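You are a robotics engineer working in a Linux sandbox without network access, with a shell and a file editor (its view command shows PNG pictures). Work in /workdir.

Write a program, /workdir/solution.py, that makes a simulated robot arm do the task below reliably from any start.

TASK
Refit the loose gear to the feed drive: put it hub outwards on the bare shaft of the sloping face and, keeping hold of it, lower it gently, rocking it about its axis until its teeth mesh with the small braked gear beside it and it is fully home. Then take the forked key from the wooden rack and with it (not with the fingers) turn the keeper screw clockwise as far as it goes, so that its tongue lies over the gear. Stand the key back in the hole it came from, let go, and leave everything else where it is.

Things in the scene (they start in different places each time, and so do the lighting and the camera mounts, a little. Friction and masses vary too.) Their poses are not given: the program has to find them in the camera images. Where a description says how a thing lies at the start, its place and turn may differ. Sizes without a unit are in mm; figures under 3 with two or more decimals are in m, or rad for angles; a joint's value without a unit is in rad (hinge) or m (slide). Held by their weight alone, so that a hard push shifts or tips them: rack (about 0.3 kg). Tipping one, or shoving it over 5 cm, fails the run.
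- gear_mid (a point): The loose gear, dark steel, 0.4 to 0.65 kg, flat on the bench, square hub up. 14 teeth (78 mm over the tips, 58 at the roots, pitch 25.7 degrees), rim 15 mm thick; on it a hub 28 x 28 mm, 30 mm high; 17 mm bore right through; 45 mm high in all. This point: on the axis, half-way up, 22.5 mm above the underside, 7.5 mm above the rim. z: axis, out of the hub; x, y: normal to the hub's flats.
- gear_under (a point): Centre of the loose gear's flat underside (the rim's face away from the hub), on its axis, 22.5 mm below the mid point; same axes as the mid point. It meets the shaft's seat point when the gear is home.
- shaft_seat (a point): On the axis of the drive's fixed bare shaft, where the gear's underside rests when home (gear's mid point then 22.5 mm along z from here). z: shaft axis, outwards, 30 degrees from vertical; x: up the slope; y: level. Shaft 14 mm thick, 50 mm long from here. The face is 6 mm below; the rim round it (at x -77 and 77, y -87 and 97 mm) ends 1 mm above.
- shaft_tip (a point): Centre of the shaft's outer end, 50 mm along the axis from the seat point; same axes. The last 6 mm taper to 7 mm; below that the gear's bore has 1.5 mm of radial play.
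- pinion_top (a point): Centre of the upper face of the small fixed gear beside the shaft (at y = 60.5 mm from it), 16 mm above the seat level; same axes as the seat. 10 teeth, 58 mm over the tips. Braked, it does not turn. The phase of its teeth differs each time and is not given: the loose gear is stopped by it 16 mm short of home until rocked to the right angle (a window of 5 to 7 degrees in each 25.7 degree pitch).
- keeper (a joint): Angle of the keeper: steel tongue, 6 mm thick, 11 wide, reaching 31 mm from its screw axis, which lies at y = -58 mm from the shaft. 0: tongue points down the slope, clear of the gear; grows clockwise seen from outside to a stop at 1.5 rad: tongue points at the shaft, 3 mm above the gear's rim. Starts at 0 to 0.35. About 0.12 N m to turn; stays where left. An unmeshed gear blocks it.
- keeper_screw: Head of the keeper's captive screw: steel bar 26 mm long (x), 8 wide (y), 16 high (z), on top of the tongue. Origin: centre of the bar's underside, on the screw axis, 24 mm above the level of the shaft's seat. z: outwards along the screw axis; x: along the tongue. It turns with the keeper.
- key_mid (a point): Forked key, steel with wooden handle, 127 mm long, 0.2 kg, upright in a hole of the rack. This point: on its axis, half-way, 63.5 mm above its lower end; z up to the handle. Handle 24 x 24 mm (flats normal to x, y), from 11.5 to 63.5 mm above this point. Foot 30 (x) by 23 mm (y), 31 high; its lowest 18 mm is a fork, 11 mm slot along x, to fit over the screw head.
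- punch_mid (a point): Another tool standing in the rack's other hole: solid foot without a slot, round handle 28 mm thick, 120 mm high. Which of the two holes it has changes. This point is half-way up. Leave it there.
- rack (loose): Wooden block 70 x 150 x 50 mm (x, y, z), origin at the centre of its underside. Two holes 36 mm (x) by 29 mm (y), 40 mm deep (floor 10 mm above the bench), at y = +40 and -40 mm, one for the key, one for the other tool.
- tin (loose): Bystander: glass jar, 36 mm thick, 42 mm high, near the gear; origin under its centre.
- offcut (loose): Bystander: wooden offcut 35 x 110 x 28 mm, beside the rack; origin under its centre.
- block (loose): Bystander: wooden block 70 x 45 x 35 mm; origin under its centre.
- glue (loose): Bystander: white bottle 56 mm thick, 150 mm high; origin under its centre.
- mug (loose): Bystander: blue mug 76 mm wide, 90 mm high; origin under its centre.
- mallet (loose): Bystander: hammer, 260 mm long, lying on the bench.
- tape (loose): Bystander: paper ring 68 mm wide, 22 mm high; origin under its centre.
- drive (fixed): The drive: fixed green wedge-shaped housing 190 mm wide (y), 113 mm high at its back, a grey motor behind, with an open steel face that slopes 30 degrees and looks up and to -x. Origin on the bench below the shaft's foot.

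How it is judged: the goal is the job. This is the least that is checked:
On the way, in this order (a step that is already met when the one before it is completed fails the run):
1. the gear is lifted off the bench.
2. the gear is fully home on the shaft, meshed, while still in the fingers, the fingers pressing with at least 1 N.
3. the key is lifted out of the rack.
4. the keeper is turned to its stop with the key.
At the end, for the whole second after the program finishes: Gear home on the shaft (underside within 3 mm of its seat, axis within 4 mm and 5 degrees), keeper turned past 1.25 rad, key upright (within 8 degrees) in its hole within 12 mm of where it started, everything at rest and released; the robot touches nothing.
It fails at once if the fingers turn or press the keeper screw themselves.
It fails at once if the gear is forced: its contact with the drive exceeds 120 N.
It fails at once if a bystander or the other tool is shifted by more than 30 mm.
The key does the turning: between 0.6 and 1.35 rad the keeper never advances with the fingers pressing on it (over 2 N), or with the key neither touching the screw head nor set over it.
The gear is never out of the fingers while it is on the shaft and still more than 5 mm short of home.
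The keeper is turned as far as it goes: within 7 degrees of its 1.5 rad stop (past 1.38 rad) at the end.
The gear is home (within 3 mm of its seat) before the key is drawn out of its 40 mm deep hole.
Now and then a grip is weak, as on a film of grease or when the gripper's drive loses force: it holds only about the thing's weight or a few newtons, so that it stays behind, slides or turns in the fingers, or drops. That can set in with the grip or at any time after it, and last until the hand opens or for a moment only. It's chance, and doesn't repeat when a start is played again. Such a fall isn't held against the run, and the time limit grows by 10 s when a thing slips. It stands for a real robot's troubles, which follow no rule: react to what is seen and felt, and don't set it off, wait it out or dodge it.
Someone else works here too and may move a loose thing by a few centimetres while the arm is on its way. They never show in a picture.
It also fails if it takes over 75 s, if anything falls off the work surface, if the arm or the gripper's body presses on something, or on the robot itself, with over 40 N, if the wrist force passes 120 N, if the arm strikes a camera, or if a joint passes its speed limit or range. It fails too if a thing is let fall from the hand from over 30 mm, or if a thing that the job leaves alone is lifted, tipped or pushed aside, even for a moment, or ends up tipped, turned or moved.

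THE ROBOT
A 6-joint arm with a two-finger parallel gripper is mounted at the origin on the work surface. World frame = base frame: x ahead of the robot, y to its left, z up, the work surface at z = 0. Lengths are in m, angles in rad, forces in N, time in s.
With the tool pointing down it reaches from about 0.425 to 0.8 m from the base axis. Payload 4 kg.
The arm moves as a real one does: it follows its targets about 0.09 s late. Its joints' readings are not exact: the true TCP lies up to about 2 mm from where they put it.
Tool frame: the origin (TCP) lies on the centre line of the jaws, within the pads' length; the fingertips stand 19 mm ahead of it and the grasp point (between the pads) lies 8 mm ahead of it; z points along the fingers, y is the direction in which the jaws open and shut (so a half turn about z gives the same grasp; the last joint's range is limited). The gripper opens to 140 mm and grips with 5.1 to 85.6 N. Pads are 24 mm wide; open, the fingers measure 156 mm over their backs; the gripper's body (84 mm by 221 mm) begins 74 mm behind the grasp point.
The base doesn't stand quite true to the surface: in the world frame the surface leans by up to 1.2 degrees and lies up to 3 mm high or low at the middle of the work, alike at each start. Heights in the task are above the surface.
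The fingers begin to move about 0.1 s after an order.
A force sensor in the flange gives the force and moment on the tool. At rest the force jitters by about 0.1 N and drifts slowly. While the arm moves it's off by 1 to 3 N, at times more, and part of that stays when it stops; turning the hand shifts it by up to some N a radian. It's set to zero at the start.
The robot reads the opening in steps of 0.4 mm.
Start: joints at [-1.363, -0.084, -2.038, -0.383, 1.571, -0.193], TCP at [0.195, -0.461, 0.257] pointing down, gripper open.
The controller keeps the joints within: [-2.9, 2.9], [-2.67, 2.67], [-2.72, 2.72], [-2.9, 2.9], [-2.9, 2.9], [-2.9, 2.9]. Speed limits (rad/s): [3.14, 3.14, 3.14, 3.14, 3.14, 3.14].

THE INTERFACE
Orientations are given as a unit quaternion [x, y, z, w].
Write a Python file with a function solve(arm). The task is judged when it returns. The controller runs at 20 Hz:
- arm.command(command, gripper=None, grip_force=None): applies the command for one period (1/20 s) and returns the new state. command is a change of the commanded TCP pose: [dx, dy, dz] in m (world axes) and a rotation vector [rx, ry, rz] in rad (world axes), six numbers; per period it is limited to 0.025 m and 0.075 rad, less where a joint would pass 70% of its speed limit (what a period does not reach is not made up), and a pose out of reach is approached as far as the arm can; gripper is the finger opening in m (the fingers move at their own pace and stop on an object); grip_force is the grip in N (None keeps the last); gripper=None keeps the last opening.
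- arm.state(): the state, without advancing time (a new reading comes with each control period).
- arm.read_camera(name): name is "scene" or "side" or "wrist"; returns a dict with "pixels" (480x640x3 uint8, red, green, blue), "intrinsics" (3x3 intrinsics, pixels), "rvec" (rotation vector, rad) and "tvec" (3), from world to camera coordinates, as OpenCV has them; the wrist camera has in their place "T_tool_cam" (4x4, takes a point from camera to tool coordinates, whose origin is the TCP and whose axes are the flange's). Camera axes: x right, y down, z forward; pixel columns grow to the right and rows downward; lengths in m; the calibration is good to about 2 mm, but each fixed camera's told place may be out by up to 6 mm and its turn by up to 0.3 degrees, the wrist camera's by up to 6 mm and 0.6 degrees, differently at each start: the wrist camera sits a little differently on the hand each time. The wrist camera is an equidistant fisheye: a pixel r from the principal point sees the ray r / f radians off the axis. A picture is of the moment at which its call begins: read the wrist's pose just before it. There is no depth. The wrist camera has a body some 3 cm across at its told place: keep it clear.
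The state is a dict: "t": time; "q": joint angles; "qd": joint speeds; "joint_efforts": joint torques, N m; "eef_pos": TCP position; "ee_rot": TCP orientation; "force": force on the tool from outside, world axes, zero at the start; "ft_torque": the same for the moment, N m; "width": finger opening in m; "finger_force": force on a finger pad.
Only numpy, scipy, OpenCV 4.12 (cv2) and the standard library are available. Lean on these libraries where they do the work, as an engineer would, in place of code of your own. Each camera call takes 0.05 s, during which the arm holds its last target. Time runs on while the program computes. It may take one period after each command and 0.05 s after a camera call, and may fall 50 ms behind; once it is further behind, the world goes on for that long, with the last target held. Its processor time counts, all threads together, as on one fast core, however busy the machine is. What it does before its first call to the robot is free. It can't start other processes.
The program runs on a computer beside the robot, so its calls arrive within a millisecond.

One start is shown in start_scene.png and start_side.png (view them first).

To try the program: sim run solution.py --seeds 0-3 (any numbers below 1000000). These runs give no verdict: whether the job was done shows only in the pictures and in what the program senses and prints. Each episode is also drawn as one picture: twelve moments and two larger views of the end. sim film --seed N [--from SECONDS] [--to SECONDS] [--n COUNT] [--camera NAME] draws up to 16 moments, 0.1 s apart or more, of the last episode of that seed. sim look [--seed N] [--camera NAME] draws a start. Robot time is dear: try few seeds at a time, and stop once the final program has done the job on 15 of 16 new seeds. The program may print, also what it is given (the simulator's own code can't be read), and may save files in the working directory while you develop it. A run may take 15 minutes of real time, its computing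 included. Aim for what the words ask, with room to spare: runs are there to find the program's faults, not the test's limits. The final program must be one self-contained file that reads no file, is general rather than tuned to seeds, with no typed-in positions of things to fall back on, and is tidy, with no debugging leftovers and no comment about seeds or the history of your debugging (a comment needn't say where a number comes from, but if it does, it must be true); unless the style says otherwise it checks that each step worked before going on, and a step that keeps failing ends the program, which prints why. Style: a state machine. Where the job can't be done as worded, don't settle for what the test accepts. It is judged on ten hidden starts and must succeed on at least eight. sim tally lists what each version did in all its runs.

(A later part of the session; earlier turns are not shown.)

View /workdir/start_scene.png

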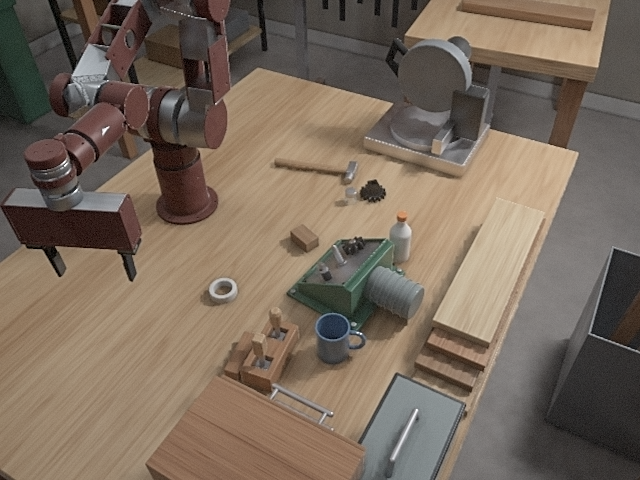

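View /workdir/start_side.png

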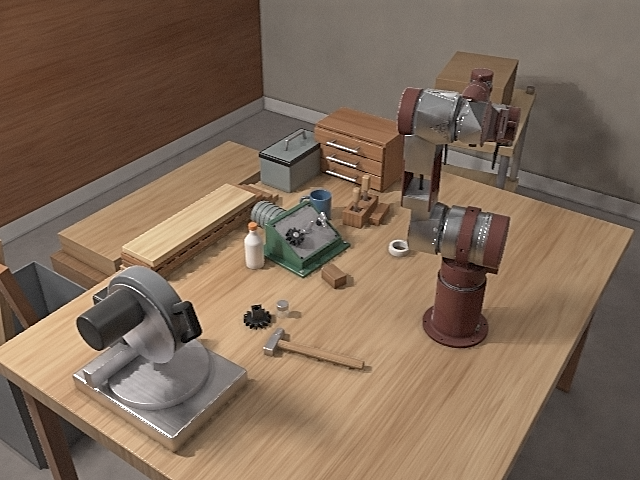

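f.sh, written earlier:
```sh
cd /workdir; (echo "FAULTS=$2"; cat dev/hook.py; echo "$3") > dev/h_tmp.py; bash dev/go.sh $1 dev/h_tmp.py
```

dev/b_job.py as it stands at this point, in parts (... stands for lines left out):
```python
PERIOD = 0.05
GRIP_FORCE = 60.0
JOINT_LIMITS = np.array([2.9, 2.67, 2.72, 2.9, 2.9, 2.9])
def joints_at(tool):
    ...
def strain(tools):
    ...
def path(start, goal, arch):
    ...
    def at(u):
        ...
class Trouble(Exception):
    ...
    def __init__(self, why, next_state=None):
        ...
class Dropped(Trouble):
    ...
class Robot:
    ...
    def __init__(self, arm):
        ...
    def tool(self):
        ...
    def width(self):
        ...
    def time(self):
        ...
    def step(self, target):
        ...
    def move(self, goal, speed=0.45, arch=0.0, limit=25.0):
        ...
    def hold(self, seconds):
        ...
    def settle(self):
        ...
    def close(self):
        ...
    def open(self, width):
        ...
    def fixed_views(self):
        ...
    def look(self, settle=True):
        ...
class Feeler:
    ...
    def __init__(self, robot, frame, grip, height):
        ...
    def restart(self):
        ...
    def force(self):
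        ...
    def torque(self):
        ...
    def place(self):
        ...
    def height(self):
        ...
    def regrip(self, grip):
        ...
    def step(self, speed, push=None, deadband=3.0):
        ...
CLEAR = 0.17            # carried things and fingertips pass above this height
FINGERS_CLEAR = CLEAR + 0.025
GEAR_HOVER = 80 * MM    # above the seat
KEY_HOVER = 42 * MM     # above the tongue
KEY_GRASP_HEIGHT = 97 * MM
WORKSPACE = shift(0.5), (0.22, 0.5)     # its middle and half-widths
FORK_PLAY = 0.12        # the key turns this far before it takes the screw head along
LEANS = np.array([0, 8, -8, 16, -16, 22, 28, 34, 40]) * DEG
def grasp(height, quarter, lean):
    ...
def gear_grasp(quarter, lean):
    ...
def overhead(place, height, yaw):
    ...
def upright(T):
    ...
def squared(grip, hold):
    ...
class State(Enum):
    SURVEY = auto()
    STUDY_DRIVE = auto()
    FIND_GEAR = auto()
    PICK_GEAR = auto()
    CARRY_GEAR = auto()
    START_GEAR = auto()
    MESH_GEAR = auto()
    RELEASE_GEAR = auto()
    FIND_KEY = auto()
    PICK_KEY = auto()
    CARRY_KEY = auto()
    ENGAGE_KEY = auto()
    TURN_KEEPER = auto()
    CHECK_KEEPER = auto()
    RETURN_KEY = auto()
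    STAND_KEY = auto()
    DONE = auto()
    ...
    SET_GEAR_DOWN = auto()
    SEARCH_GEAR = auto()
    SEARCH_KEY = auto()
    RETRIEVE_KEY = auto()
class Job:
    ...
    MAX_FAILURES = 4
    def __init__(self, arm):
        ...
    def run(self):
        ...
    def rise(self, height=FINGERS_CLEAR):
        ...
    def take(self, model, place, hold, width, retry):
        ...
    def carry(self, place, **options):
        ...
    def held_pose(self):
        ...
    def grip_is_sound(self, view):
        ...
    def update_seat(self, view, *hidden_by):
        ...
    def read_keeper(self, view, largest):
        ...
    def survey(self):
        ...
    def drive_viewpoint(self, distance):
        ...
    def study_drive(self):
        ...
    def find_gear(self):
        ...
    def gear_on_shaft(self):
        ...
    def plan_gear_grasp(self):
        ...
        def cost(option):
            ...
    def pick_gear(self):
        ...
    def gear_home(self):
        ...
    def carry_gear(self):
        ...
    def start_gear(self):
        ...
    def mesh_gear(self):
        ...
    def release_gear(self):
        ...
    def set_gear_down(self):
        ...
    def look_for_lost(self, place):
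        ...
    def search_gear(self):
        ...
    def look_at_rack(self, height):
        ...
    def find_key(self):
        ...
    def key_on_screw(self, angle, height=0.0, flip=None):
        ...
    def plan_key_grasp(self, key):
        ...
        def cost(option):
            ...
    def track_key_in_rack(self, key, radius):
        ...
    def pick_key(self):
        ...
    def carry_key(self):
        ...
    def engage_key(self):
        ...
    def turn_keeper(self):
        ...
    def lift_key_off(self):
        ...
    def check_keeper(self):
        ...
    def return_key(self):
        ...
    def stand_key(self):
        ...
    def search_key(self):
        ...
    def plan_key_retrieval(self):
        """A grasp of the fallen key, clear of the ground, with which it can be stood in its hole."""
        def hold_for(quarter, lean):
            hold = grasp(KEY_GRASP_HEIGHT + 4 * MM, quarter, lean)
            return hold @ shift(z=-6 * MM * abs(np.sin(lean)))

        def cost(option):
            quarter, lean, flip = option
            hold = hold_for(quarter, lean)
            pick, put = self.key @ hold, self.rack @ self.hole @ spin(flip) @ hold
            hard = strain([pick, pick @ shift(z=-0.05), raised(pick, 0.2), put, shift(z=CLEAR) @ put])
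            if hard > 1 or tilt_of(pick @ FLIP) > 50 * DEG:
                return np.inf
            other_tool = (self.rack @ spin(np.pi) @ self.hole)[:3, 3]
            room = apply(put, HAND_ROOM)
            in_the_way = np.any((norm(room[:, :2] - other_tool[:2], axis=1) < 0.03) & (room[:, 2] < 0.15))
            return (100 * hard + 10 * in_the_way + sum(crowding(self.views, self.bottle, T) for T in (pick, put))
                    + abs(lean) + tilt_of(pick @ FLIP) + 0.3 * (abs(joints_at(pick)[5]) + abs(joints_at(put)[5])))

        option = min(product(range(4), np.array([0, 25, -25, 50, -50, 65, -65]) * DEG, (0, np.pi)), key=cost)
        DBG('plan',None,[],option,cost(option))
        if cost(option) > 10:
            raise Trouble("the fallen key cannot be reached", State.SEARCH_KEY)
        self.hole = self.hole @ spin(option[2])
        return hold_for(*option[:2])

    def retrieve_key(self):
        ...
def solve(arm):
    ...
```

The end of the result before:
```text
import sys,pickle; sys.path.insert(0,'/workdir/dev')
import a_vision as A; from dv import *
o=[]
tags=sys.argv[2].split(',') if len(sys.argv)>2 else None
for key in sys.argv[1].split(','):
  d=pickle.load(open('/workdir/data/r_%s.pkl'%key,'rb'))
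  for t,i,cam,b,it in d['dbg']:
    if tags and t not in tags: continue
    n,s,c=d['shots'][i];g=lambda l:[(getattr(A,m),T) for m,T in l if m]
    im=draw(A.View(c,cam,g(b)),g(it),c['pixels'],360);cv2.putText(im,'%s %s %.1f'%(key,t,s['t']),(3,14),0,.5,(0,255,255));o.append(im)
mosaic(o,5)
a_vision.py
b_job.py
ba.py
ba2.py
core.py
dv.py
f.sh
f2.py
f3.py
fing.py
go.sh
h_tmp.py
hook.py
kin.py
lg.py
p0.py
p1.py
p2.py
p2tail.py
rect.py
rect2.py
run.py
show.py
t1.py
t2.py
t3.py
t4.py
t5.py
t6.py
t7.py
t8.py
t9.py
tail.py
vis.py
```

```bash
cd /workdir; cat > dev/t10.py <<'EOF'
exec(open('dev/a_vision.py').read()+open('dev/b_job.py').read())
DBG=lambda *a:None
crowding=lambda *a:0
class J(Job):
    def __init__(s): s.views=[];s.bottle=None
for r in (0.4,0.45,0.5,0.55,0.6,0.65,0.7):
  for rk in (shift(0.48,0.2)@spin(0.1),shift(0.48,-0.33)@spin(-.9),shift(.6,.3)@spin(1.4)):
    row=''
    for yaw in range(0,360,20):
        j=J(); j.rack=rk; j.hole=RACK_HOLES[0]
        j.key=spin(bearing_of(rk)/2)@shift(r)@spin(yaw*DEG)@KEY_LYING[yaw//20%2]
        try: h=j.plan_key_retrieval(); row+=' %2d'%(tilt_of(h@FLIP)/DEG)
        except Trouble: row+='  .'
    print(r,row)
EOF
python3 dev/t10.py
```

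```text
0.4  50 50 50 50 65 50  .  .  .  .  .  .  . 50 50 50 50 50
0.4  50 50 50 50 65 50  .  .  .  .  .  .  . 50 50 50 50 50
0.4  65 50 50 50 50 50  .  .  .  .  .  .  . 50 50 50 65 50
0.45  50 50 50 50 65 50 65  .  .  .  .  . 65 50 65 50 50 50
0.45  50 50 50 50 65 50 65  .  .  .  .  . 65 50 65 50 50 50
0.45  65 50 50 50 50 50 65  .  .  .  .  . 50 50 50 50 65 50
0.5  50 50 50 50 65 50 65  . 65  . 65 50 65 50 65 50 50 50
0.5  50 50 50 50 65 50 65  . 65  . 65 65 65 50 65 50 50 50
0.5  65 50 50 50 50 50 65 65  . 65 65 65 50 50 50 50 65 50
0.55  50 50 50 50 65 50 65  . 65  . 65 50 65 50 65 50 50 50
0.55  50 50 50 50 65 50 65  . 65  . 65 50 65 50 65 50 50 50
0.55  65 50 50 50 50 50 65 50  . 65 50 65 50 50 50 50 65 50
0.6   .  . 50 50 65 50 65  . 65  . 65 50 65 50 65 50 50  .
0.6   . 65 50 50 65 50 65  . 65  . 65 50 65 50 65 50 50 65
0.6  65 65 65 50 50 50 65 50  . 50  . 65 65 50 50 50 65 65
0.65   .  .  . 50 65 50 65  . 65  . 65 50 65 50 65 50  .  .
0.65   . 65  . 50 65 50 65  . 65  . 65 50 65 50 65 65  .  .
0.65  65 65 65 50 50 50 65 50  . 50  . 65 65 50 50 65 65  .
0.7   .  .  .  . 65 50 65  . 65  . 65 50 65 50 65  .  .  .
0.7   .  .  . 65 65 50 65  . 65  . 65 50 65 50 65 65  .  .
0.7   .  .  . 65 50 50 65 50  . 50  . 65 65 50 50 65  .  .
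```

```bash
cd /workdir; sed -i 's/np.array(\[0, 25, -25, 50, -50, 65, -65\]) \* DEG/np.array([0, 25, -25, 50, -50, 65, -65, 78, -78]) * DEG/' dev/b_job.py; bash dev/f.sh 12 "[('PICK_GEAR',0,99,'weak'),('CARRY_KEY',1.2,0.25,'open')]"; bash dev/f.sh 13 "[('START_GEAR',1.3,0.3,'open'),('TURN_KEEPER',0.8,99,'weak')]"
```

```text
seed 12: ran (46.03 s, 3.23 s of it while the program computed)
  peaks (forces smoothed over 0.04 s; joint_speed as a share of its limit): {'wrist_N': 7.47, 'joint_speed': 0.55}
  printed:
      0.0 s  SURVEY
      3.1 s  STUDY_DRIVE
            # keeper 0.375 0.503
            # drive 0.683 [572.01  62.7   78.32] [-11.94  -0.39] -14.602 20.0 0.35
      5.4 s  FIND_GEAR
            # gear 0.48 [ 435.71 -176.96    0.04] 0.251 [-4.29 -6.96]
      7.5 s  PICK_GEAR
            # plan (3, 0.0) 0.102 [0.0, 0.0, 0.0, 0.0]
            # gear 0.509 [ 436.01 -176.39   -2.17] 0.431
            # gear 0.559 [ 436.09 -175.94   -2.32] 0.414
            # closed 0.028 59.977
       !!! fault PICK_GEAR weak 10.64
            # held 0.513 [-0.91  0.    1.61] 0.107 shift 0.454 5.089 27.951
             the gear slips as it is lifted
     11.1 s  SET_GEAR_DOWN
     12.7 s  FIND_GEAR
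            # gear 0.491 [ 436.47 -178.43   -0.81] 0.401 [ 0.76 -1.48]
     14.4 s  PICK_GEAR
            # plan (3, 0.0) 0.102 [0.0, 0.0, 0.0, 0.0]
            # gear 0.528 [ 436.79 -177.71   -2.24] 0.539
            # gear 0.559 [ 436.91 -177.29   -2.27] 0.417
            # closed 0.028 59.986
            # held 0.541 [-1.07  0.   16.94] -0.339 shift 8.538 12.467 27.951
             the gear slips as it is lifted
     17.9 s  SET_GEAR_DOWN
     18.3 s  FIND_GEAR
            # gear 0.503 [ 437.13 -178.28    1.68] 0.136 [0.66 0.15]
     19.9 s  PICK_GEAR
            # plan (3, 0.0) 0.103 [0.0, 0.0, 0.0, 0.0]
            # gear 0.514 [ 437.43 -177.47   -1.6 ] 0.362
            # gear 0.542 [ 437.4  -176.98   -2.09] 0.36
            # closed 0.028 59.971
            # held 0.516 [-1.07  0.    2.08] 0.109 shift 0.483 59.959 27.588
     23.3 s  CARRY_GEAR
            # held 0.485 [-0.92  0.    1.69] -0.07 shift 0.252 59.958 27.588
            # seat 0.738 [-0.42  0.54  0.24] [-0.02 -0.03 -0.11]
     26.0 s  START_GEAR
     27.6 s  MESH_GEAR
            # home [ 0.41 -1.15  0.92] [ 0.    0.   -0.04] [-0.43  1.82  9.94] 0.61 2.0
            # held 0.405 [-0.91  0.    1.56] 0.01 shift 0.254 59.957 27.588
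     30.1 s  RELEASE_GEAR
            # seat 0.737 [-0.    0.05  0.04] [-0.02 -0.05  0.04]
            # gearhome 0.337 [-0.84  0.49  1.17]
     31.4 s  FIND_KEY
            # rack 0.684 [430.71 358.45   0.12] -170.726 0.046
            # rack 0.686 [431.07 358.6   -1.74] -170.896 0.0
            # evidence 0.564
     34.2 s  PICK_KEY
            # plan (2, 0.0, 3.141592653589793) 0.683 [0.14, 0.18, 0.27, 0.26]
            # key 0.566 [ 0.29 -0.61  0.29] [ 0.29  0.04 -1.68]
            # key 0.618 [ 0.25 -0.63  0.73] [ 0.52  0.22 -1.17]
            # closed 0.024 59.742
            # held 0.523 [-0.82  0.   -1.3 ] 0.536 shift 0.912 59.745 23.595
     37.1 s  CARRY_KEY
       !!! fault CARRY_KEY open 38.33
             the fingers have lost what they held
     38.8 s  SEARCH_KEY
            # seat 0.691 [ 0.16 -2.12  0.15] [-0.07 -0.05  0.2 ]
            # lost [(array([490., 266.,  16.]), 91, 0.69), (array([566.,  54.,  95.]), 61, 0.13)]
     40.1 s  RETRIEVE_KEY
            # plan (0, -1.1344640137963142, 3.141592653589793) 24.807
             the fallen key cannot be reached
     40.1 s  SEARCH_KEY
            # seat 0.665 [-0.14 -0.33 -0.46] [-0.06 -0.04  0.07]
            # lost [(array([489., 265.,  16.]), 91, 0.66), (array([419., -24.,  15.]), 60, 0.15)]
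     41.7 s  RETRIEVE_KEY
            # plan (0, -1.1344640137963142, 3.141592653589793) 25.097
             the fallen key cannot be reached
     41.7 s  SEARCH_KEY
            # seat 0.685 [-0.01 -0.09 -0.09] [-0.06 -0.03  0.02]
            # lost [(array([490., 265.,  15.]), 91, 0.66), (array([559.,  70.,  82.]), 78, 0.14)]
     42.9 s  RETRIEVE_KEY
            # plan (0, -1.1344640137963142, 3.141592653589793) 25.09
             the fallen key cannot be reached
     42.9 s  SEARCH_KEY
            # seat 0.678 [-0.01  0.01 -0.04] [-0.05 -0.04  0.  ]
            # lost [(array([490., 265.,  15.]), 91, 0.66), (array([571.,  27.,  97.]), 65, 0.17)]
     44.1 s  RETRIEVE_KEY
            # plan (0, -1.1344640137963142, 3.141592653589793) 25.089
             the fallen key cannot be reached
    Giving up: RETRIEVE_KEY keeps failing: the fallen key cannot be reached
    rec 0929
seed 12 drawn, picture: /workdir/pics/film_29_12.png
1 run
seed 13: ran (30.19 s, 4.24 s of it while the program computed)
  peaks (forces smoothed over 0.04 s; joint_speed as a share of its limit): {'wrist_N': 9.08, 'joint_speed': 0.46}
  printed:
      0.0 s  SURVEY
      2.9 s  STUDY_DRIVE
            # keeper 0.15 0.5
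            # drive 0.654 [530.73 -44.52  79.46] [-8.52 -1.94] -15.362 14.0 0.307
      4.3 s  FIND_GEAR
            # gear 0.465 [ 483.38 -307.17   -0.76] 0.269 [-1.62 -7.17]
      6.1 s  PICK_GEAR
            # plan (1, 0.13962634015954636) 0.695 [1.0, 0.02, 1.0, 0.03]
            # gear 0.588 [ 483.01 -306.9    -2.42] 0.032
            # gear 0.608 [ 483.48 -306.23   -3.17] 0.11
            # closed 0.028 60.0
            # held 0.556 [-0.57  0.    0.99] -0.056 shift 0.03 59.996 27.588
     10.6 s  CARRY_GEAR
            # held 0.398 [-0.39  0.    0.43] 0.155 shift 0.169 59.996 27.588
            # seat 0.67 [-0.59  0.2  -0.08] [ 0.    0.01 -0.12]
     13.9 s  START_GEAR
       !!! fault START_GEAR open 15.21
             the fingers have lost what they held
     15.7 s  SEARCH_GEAR
            # lost [(array([290., 155.,   0.]), 0.19), (array([565., 465.,   0.]), 0.11), (array([ 720., -320.,    0.]), 0.03), (array([751.,  73.,   0.]), 0.02), (array([494., -84.,  65.]), 0.11), (array([550.,  13.,  81.]), 0.12)]
     17.8 s  FIND_GEAR
            # gear 0.088 [252.88 126.66  16.12] 25.231 [-37.12 -28.34]
             the gear is not there; trying the next place
     19.4 s  FIND_GEAR
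            # gear 0.17 [551.84  24.19  91.71] 44.675 [ 2.33 11.44]
             the gear is not there; trying the next place
     21.7 s  FIND_GEAR
            # gear 0.092 [533.93 443.53  22.  ] 36.221 [-31.07 -21.47]
             the gear is not where it seemed to be, or not hub up
     23.9 s  SEARCH_GEAR
            # lost [(array([280., 455.,   0.]), 0.42), (array([ 320., -270.,    0.]), 0.0), (array([720., 290.,   0.]), 0.03), (array([650., 635.,   0.]), 0.04), (array([735., 610.,   0.]), 0.09), (array([ 434., -109.,   34.]), 0.0), (array([445., -70.,  34.]), 0.0)]
     26.0 s  FIND_GEAR
            # gear 0.09 [248.34 425.42   3.53] 12.792 [-31.66 -29.58]
             the gear is not there; trying the next place
    Giving up: FIND_GEAR keeps failing: the gear is not there; trying the next place
    rec 5142
seed 13 drawn, picture: /workdir/pics/film_30_13.png
1 run
```

View /workdir/pics/film_29_12.png

View /workdir/pics/film_30_13.png

```bash
cd /workdir; python3 dev/lg.py 0929 14.4 18.4 | tail -42; cat dev/lg.py
```

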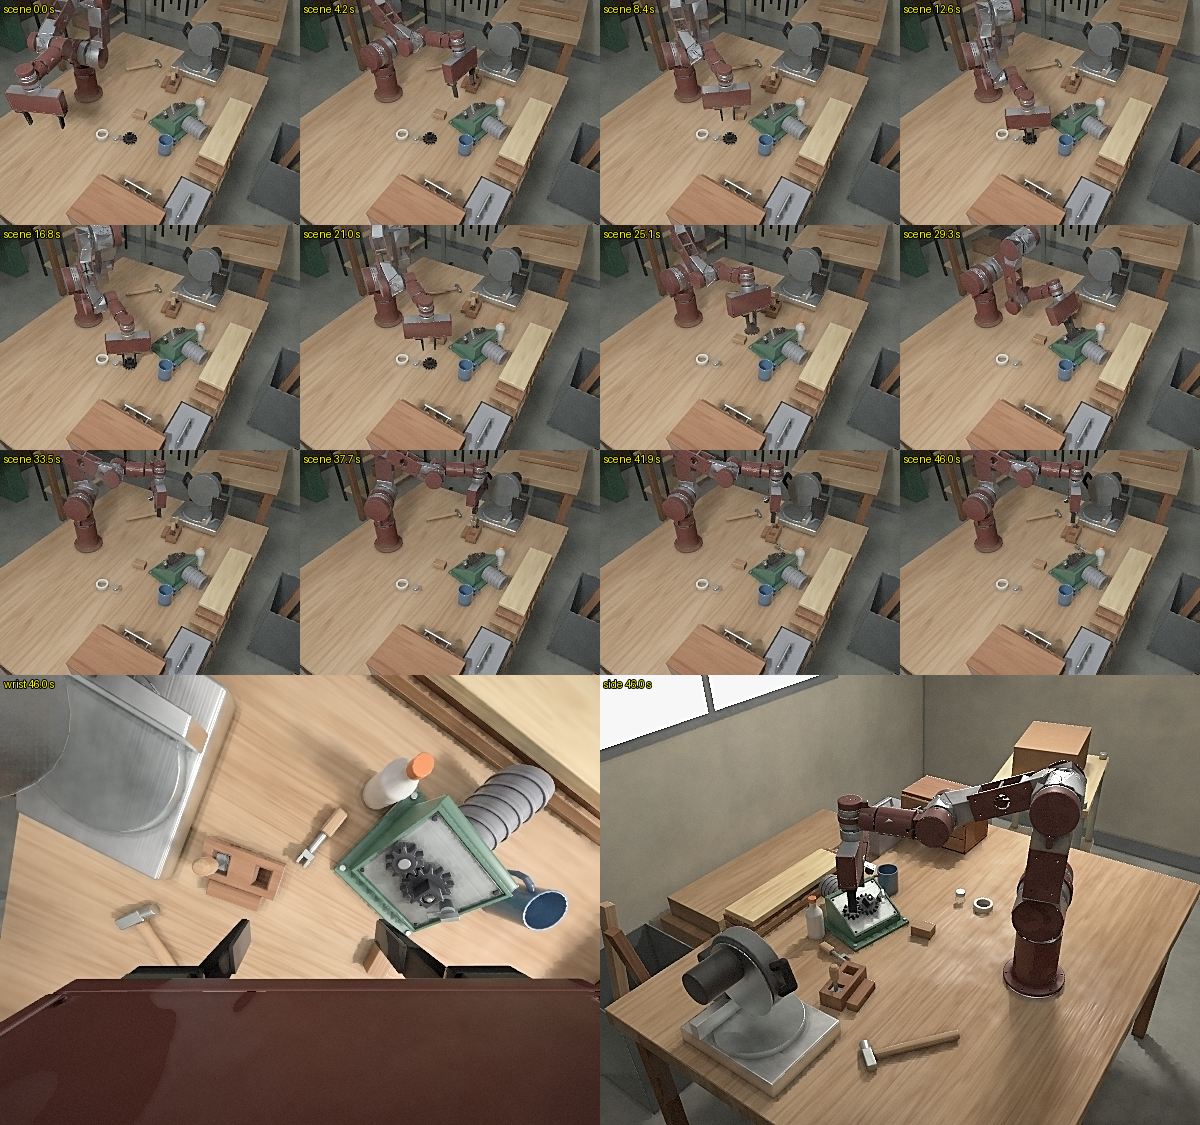

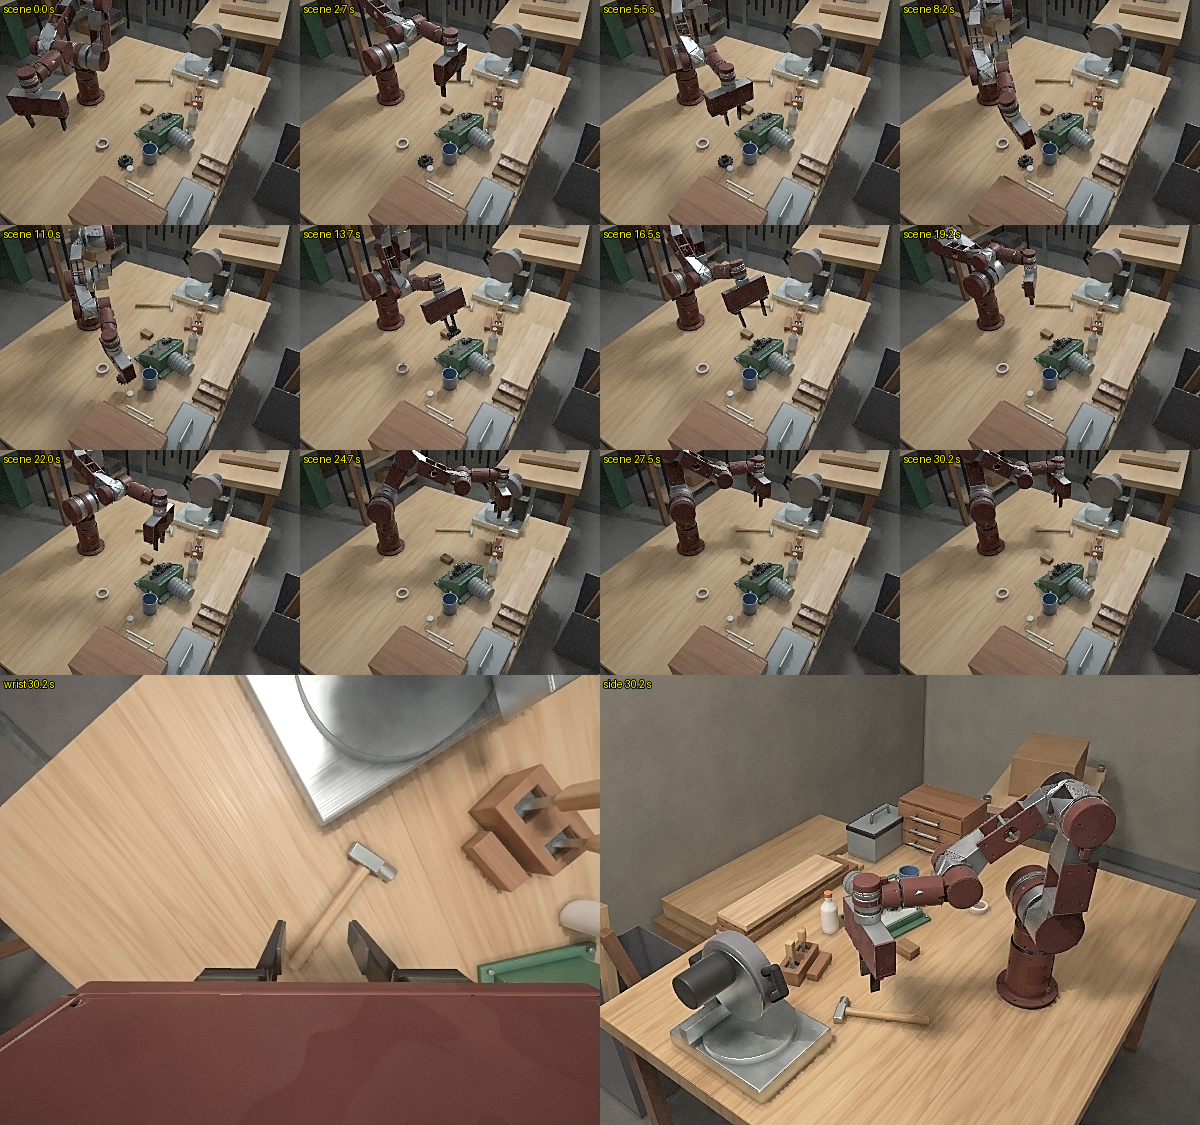

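```text
16.08 [ -62.53 -265.13   34.52] [ 0.94 -0.37 -0.18]  -43.2 [-0.02 -0.07  0.01] F [-0.36  0.17  1.46] M [-0.05 -0.05  0.05] 50.1 0
16.13 [ -62.53 -265.13   34.52] [ 1.04 -0.27  0.05]  -43.2 [-0.02 -0.09  0.02] F [-0.76  0.12  0.87] M [-0.01 -0.06  0.04] 50.1 0
16.18 [ -62.53 -265.13   34.52] [ 1.10 -0.21  0.22]  -43.2 [-0.03 -0.11  0.02] F [-0.52  0.31  0.98] M [-0.01 -0.04  0.04] 50.1 0
16.28 [ -62.53 -265.13   34.52] [ 0.77 -0.04  0.26]  -43.2 [-0.02 -0.09  0.03] F [-0.50  0.10  0.62] M [-0.02 -0.01  0.03] 50.1 0
16.33 [ -63.02 -265.11   33.68] [ 1.57 -0.11  1.00]  -43.2 [-0.04 -0.17  0.05] F [-0.42  0.14  1.53] M [-0.02  0.01  0.05] 50.1 0
16.38 [ -64.37 -265.07   31.40] [ 3.23 -0.28  2.13]  -43.2 [-0.09 -0.33  0.09] F [ 0.83  0.40  1.97] M [-0.00 -0.08  0.03] 50.1 0
16.43 [ -66.37 -265.00   28.00] [ 3.79 -0.47  2.79]  -43.2 [-0.11 -0.35  0.10] F [ 0.44 -0.25  1.31] M [-0.03 -0.06  0.05] 50.1 0
16.48 [ -68.85 -264.91   23.79] [ 3.34 -0.40  2.98]  -43.2 [-0.10 -0.25  0.09] F [-0.60  0.72  0.53] M [-0.03 -0.04  0.05] 50.1 0
16.53 [ -71.62 -264.82   19.10] [ 2.88 -0.32  3.02]  -43.2 [-0.09 -0.17  0.08] F [-1.14  1.00  0.76] M [-0.01 -0.02  0.04] 50.1 0
16.58 [ -74.48 -264.72   14.24] [ 2.62 -0.30  2.95]  -43.2 [-0.07 -0.12  0.06] F [-0.66  1.03  0.92] M [-0.03 -0.01  0.04] 50.1 0
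16.63 [ -77.24 -264.62    9.55] [ 2.07 -0.21  2.72]  -43.2 [-0.06 -0.06  0.05] F [-0.47  1.04  0.70] M [-0.03 -0.06  0.05] 50.1 0
16.68 [ -79.73 -264.54    5.34] [ 1.01  0.03  2.26]  -43.1 [-0.03  0.05  0.03] F [ 0.36 -0.10 -0.27] M [-0.01 -0.03  0.02] 50.1 0
16.73 [ -81.73 -264.47    1.93] [ 0.07  0.19  1.65]  -43.1 [ 0.00  0.13  0.01] F [-0.61  0.26 -0.16] M [-0.03 -0.02  0.05] 50.1 0
16.78 [ -83.08 -264.42   -0.35] [-0.64  0.24  0.92]  -43.1 [ 0.01  0.18 -0.00] F [-0.39  0.24  0.24] M [-0.03 -0.04  0.04] 50.1 0
16.83 [ -83.57 -264.40   -1.18] [-1.35  0.34  0.05]  -43.1 [ 0.03  0.21 -0.01] F [-1.28  0.33  0.52] M [-0.02 -0.02  0.04] 50.1 0
16.88 [ -83.57 -264.40   -1.18] [-1.26  0.36 -0.34]  -43.1 [ 0.03  0.16 -0.01] F [-1.38 -0.07  0.47] M [-0.01 -0.03  0.04] 50.1 0
16.93 [ -83.57 -264.40   -1.18] [-0.23  0.18 -0.11]  -43.1 [ 0.00  0.02  0.02] F [-0.09  0.12  0.86] M [-0.02 -0.05  0.05] 50.1 0
16.98 [ -83.57 -264.40   -1.18] [ 0.16  0.06 -0.02]  -43.1 [-0.01 -0.02  0.02] F [-0.54 -0.01  0.83] M [-0.04 -0.04  0.04] 50.1 0
17.08 [ -83.57 -264.40   -1.18] [ 0.39  0.11  0.12]  -43.1 [-0.01 -0.05  0.03] F [-0.62 -0.07  0.47] M [-0.02 -0.03  0.04] 50.1 0
17.13 [ -83.57 -264.40   -1.18] [ 0.43  0.06  0.15]  -43.1 [-0.01 -0.06  0.03] F [-0.81  0.05  0.55] M [-0.03 -0.03  0.04] 50.1 0
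17.18 [ -83.57 -264.40   -1.18] [ 0.39  0.12  0.15]  -43.1 [-0.01 -0.05  0.03] F [-1.15  0.37  0.17] M [-0.02 -0.01  0.03] 45.0 0
17.23 [ -83.57 -264.40   -1.18] [ 0.45  0.10  0.16]  -43.1 [-0.01 -0.06  0.03] F [-0.74  0.08  0.24] M [-0.03 -0.02  0.04] 36.3 0
17.28 [ -83.57 -264.40   -1.18] [ 0.44  0.04  0.18]  -43.1 [-0.02 -0.06  0.03] F [-0.84 -0.50 -0.27] M [-0.13 -0.03  0.07] 27.6 60
17.33 [ -83.57 -264.40   -1.18] [ 0.43  0.04  0.17]  -43.1 [-0.02 -0.05  0.04] F [-1.01 -0.19  0.27] M [-0.10  0.03  0.10] 27.6 60
17.38 [ -83.57 -264.40   -1.18] [ 0.43  0.04  0.17]  -43.1 [-0.02 -0.06  0.03] F [-0.85  0.04  0.63] M [-0.08  0.07  0.08] 27.6 60
17.43 [ -83.57 -264.40   -1.18] [ 0.43  0.04  0.18]  -43.1 [-0.02 -0.06  0.03] F [-0.90 -0.27  0.66] M [-0.10  0.06  0.09] 27.6 60
17.48 [ -83.57 -264.40   -1.18] [ 0.44  0.03  0.20]  -43.1 [-0.02 -0.05  0.03] F [-1.05 -0.39 -0.73] M [-0.14 -0.08  0.12] 28.0 25
17.53 [ -82.76 -264.41    0.16] [-0.40  0.18 -0.62]  -43.1 [ 0.02  0.00 -0.01] F [-1.23  0.19 -1.44] M [-0.04 -0.13  0.05] 28.0 14
17.58 [ -80.85 -264.42    3.35] [-1.84  0.58 -1.89]  -43.1 [ 0.08  0.11 -0.03] F [-1.20  0.77 -2.04] M [ 0.02 -0.05  0.00] 28.0 13
17.63 [ -78.57 -264.43    7.16] [-2.13  0.63 -2.28]  -43.1 [ 0.07  0.11 -0.02] F [-2.54  0.84 -1.18] M [-0.01  0.03  0.04] 28.0 12
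17.68 [ -76.66 -264.44   10.36] [-0.91  0.14 -1.61]  -43.1 [-0.01 -0.03  0.03] F [-1.93 -1.29  0.83] M [-0.19  0.18  0.14] 28.0 12
17.73 [ -75.86 -264.45   11.69] [ 1.17 -0.09 -0.15]  -43.1 [-0.05 -0.23  0.07] F [-1.60 -1.11  0.18] M [-0.15  0.10  0.13] 28.0 12
17.78 [ -75.86 -264.45   11.69] [ 2.27 -0.11  0.90]  -43.1 [-0.06 -0.31  0.08] F [-0.93 -0.11  0.68] M [-0.12 -0.04  0.11] 28.0 12
17.83 [ -75.86 -264.45   11.69] [ 2.09 -0.02  0.84]  -43.1 [-0.03 -0.29  0.05] F [-0.24  0.09  0.94] M [ 0.01 -0.19  0.04] 28.0 12
17.88 [ -75.86 -264.45   11.69] [ 1.82  0.14  0.75]  -43.1 [-0.02 -0.25  0.05] F [ 0.20  0.31  1.58] M [ 0.01 -0.17  0.03] 28.0 12
18.09 [ -75.86 -264.45   11.69] [ 0.56  0.51  0.16]  -43.1 [ 0.05 -0.09  0.01] F [ 0.42  0.94  1.15] M [ 0.09 -0.24 -0.02] 28.0 12
18.14 [ -75.86 -264.45   11.69] [ 0.47  0.53  0.12]  -43.1 [ 0.06 -0.08  0.01] F [ 0.63  0.81  1.11] M [ 0.09 -0.24 -0.02] 28.0 12
18.19 [ -75.86 -264.45   11.69] [-0.18  0.30  0.05]  -43.1 [ 0.01  0.01  0.02] F [-0.88  0.29  0.54] M [-0.01 -0.04  0.05] 32.7 0
18.24 [ -75.86 -264.45   11.69] [-0.60  0.39 -0.04]  -43.1 [ 0.02  0.07  0.01] F [-1.22  0.65  0.60] M [-0.02 -0.02  0.05] 41.7 0
18.29 [ -75.86 -264.45   11.69] [-0.54  0.47 -0.04]  -43.1 [ 0.03  0.06  0.02] F [-0.95  0.76  0.57] M [-0.01 -0.04  0.06] 47.2 0
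18.34 [ -75.86 -264.45   11.69] [-0.58  0.33 -0.03]  -43.1 [ 0.02  0.07  0.01] F [-0.53  0.29  0.96] M [-0.05 -0.06  0.08] 49.0 0
18.39 [ -75.03 -264.45   13.09] [-2.06  0.56 -1.13]  -43.1 [ 0.07  0.21 -0.02] F [-0.50  0.22 -0.30] M [-0.02 -0.06  0.03] 49.7 0
import sys,pickle; sys.path.insert(0,'/workdir/dev')
from a_vision import *
np.set_printoptions(precision=2,suppress=True,linewidth=200,floatmode='fixed',sign=' ')
d=pickle.load(open('/workdir/data/r_%s.pkl'%sys.argv[1],'rb'));a,b=map(float,sys.argv[2:4]);S=d['seat'] if len(sys.argv)<5 else d['rack'];z=None
for s,T,g in d['log']:
    if a<=s['t']<=b:
        X=inv(S)@pose(s["eef_pos"], Rotation.from_quat(s["ee_rot"]).as_rotvec());C=inv(S)@T
        if z is None: z=s
        print('%.2f'%s['t'],C[:3,3]*1e3,(X[:3,3]-C[:3,3])*1e3,'%6.1f'%(yaw_of(C)/DEG),turn_of(X@inv(C))/DEG,'F',(s['force']-z['force'])@S[:3,:3],'M',(s['ft_torque']-z['ft_torque'])@S[:3,:3],'%.1f %.0f'%(s['width']*1e3,s['finger_force']))
```

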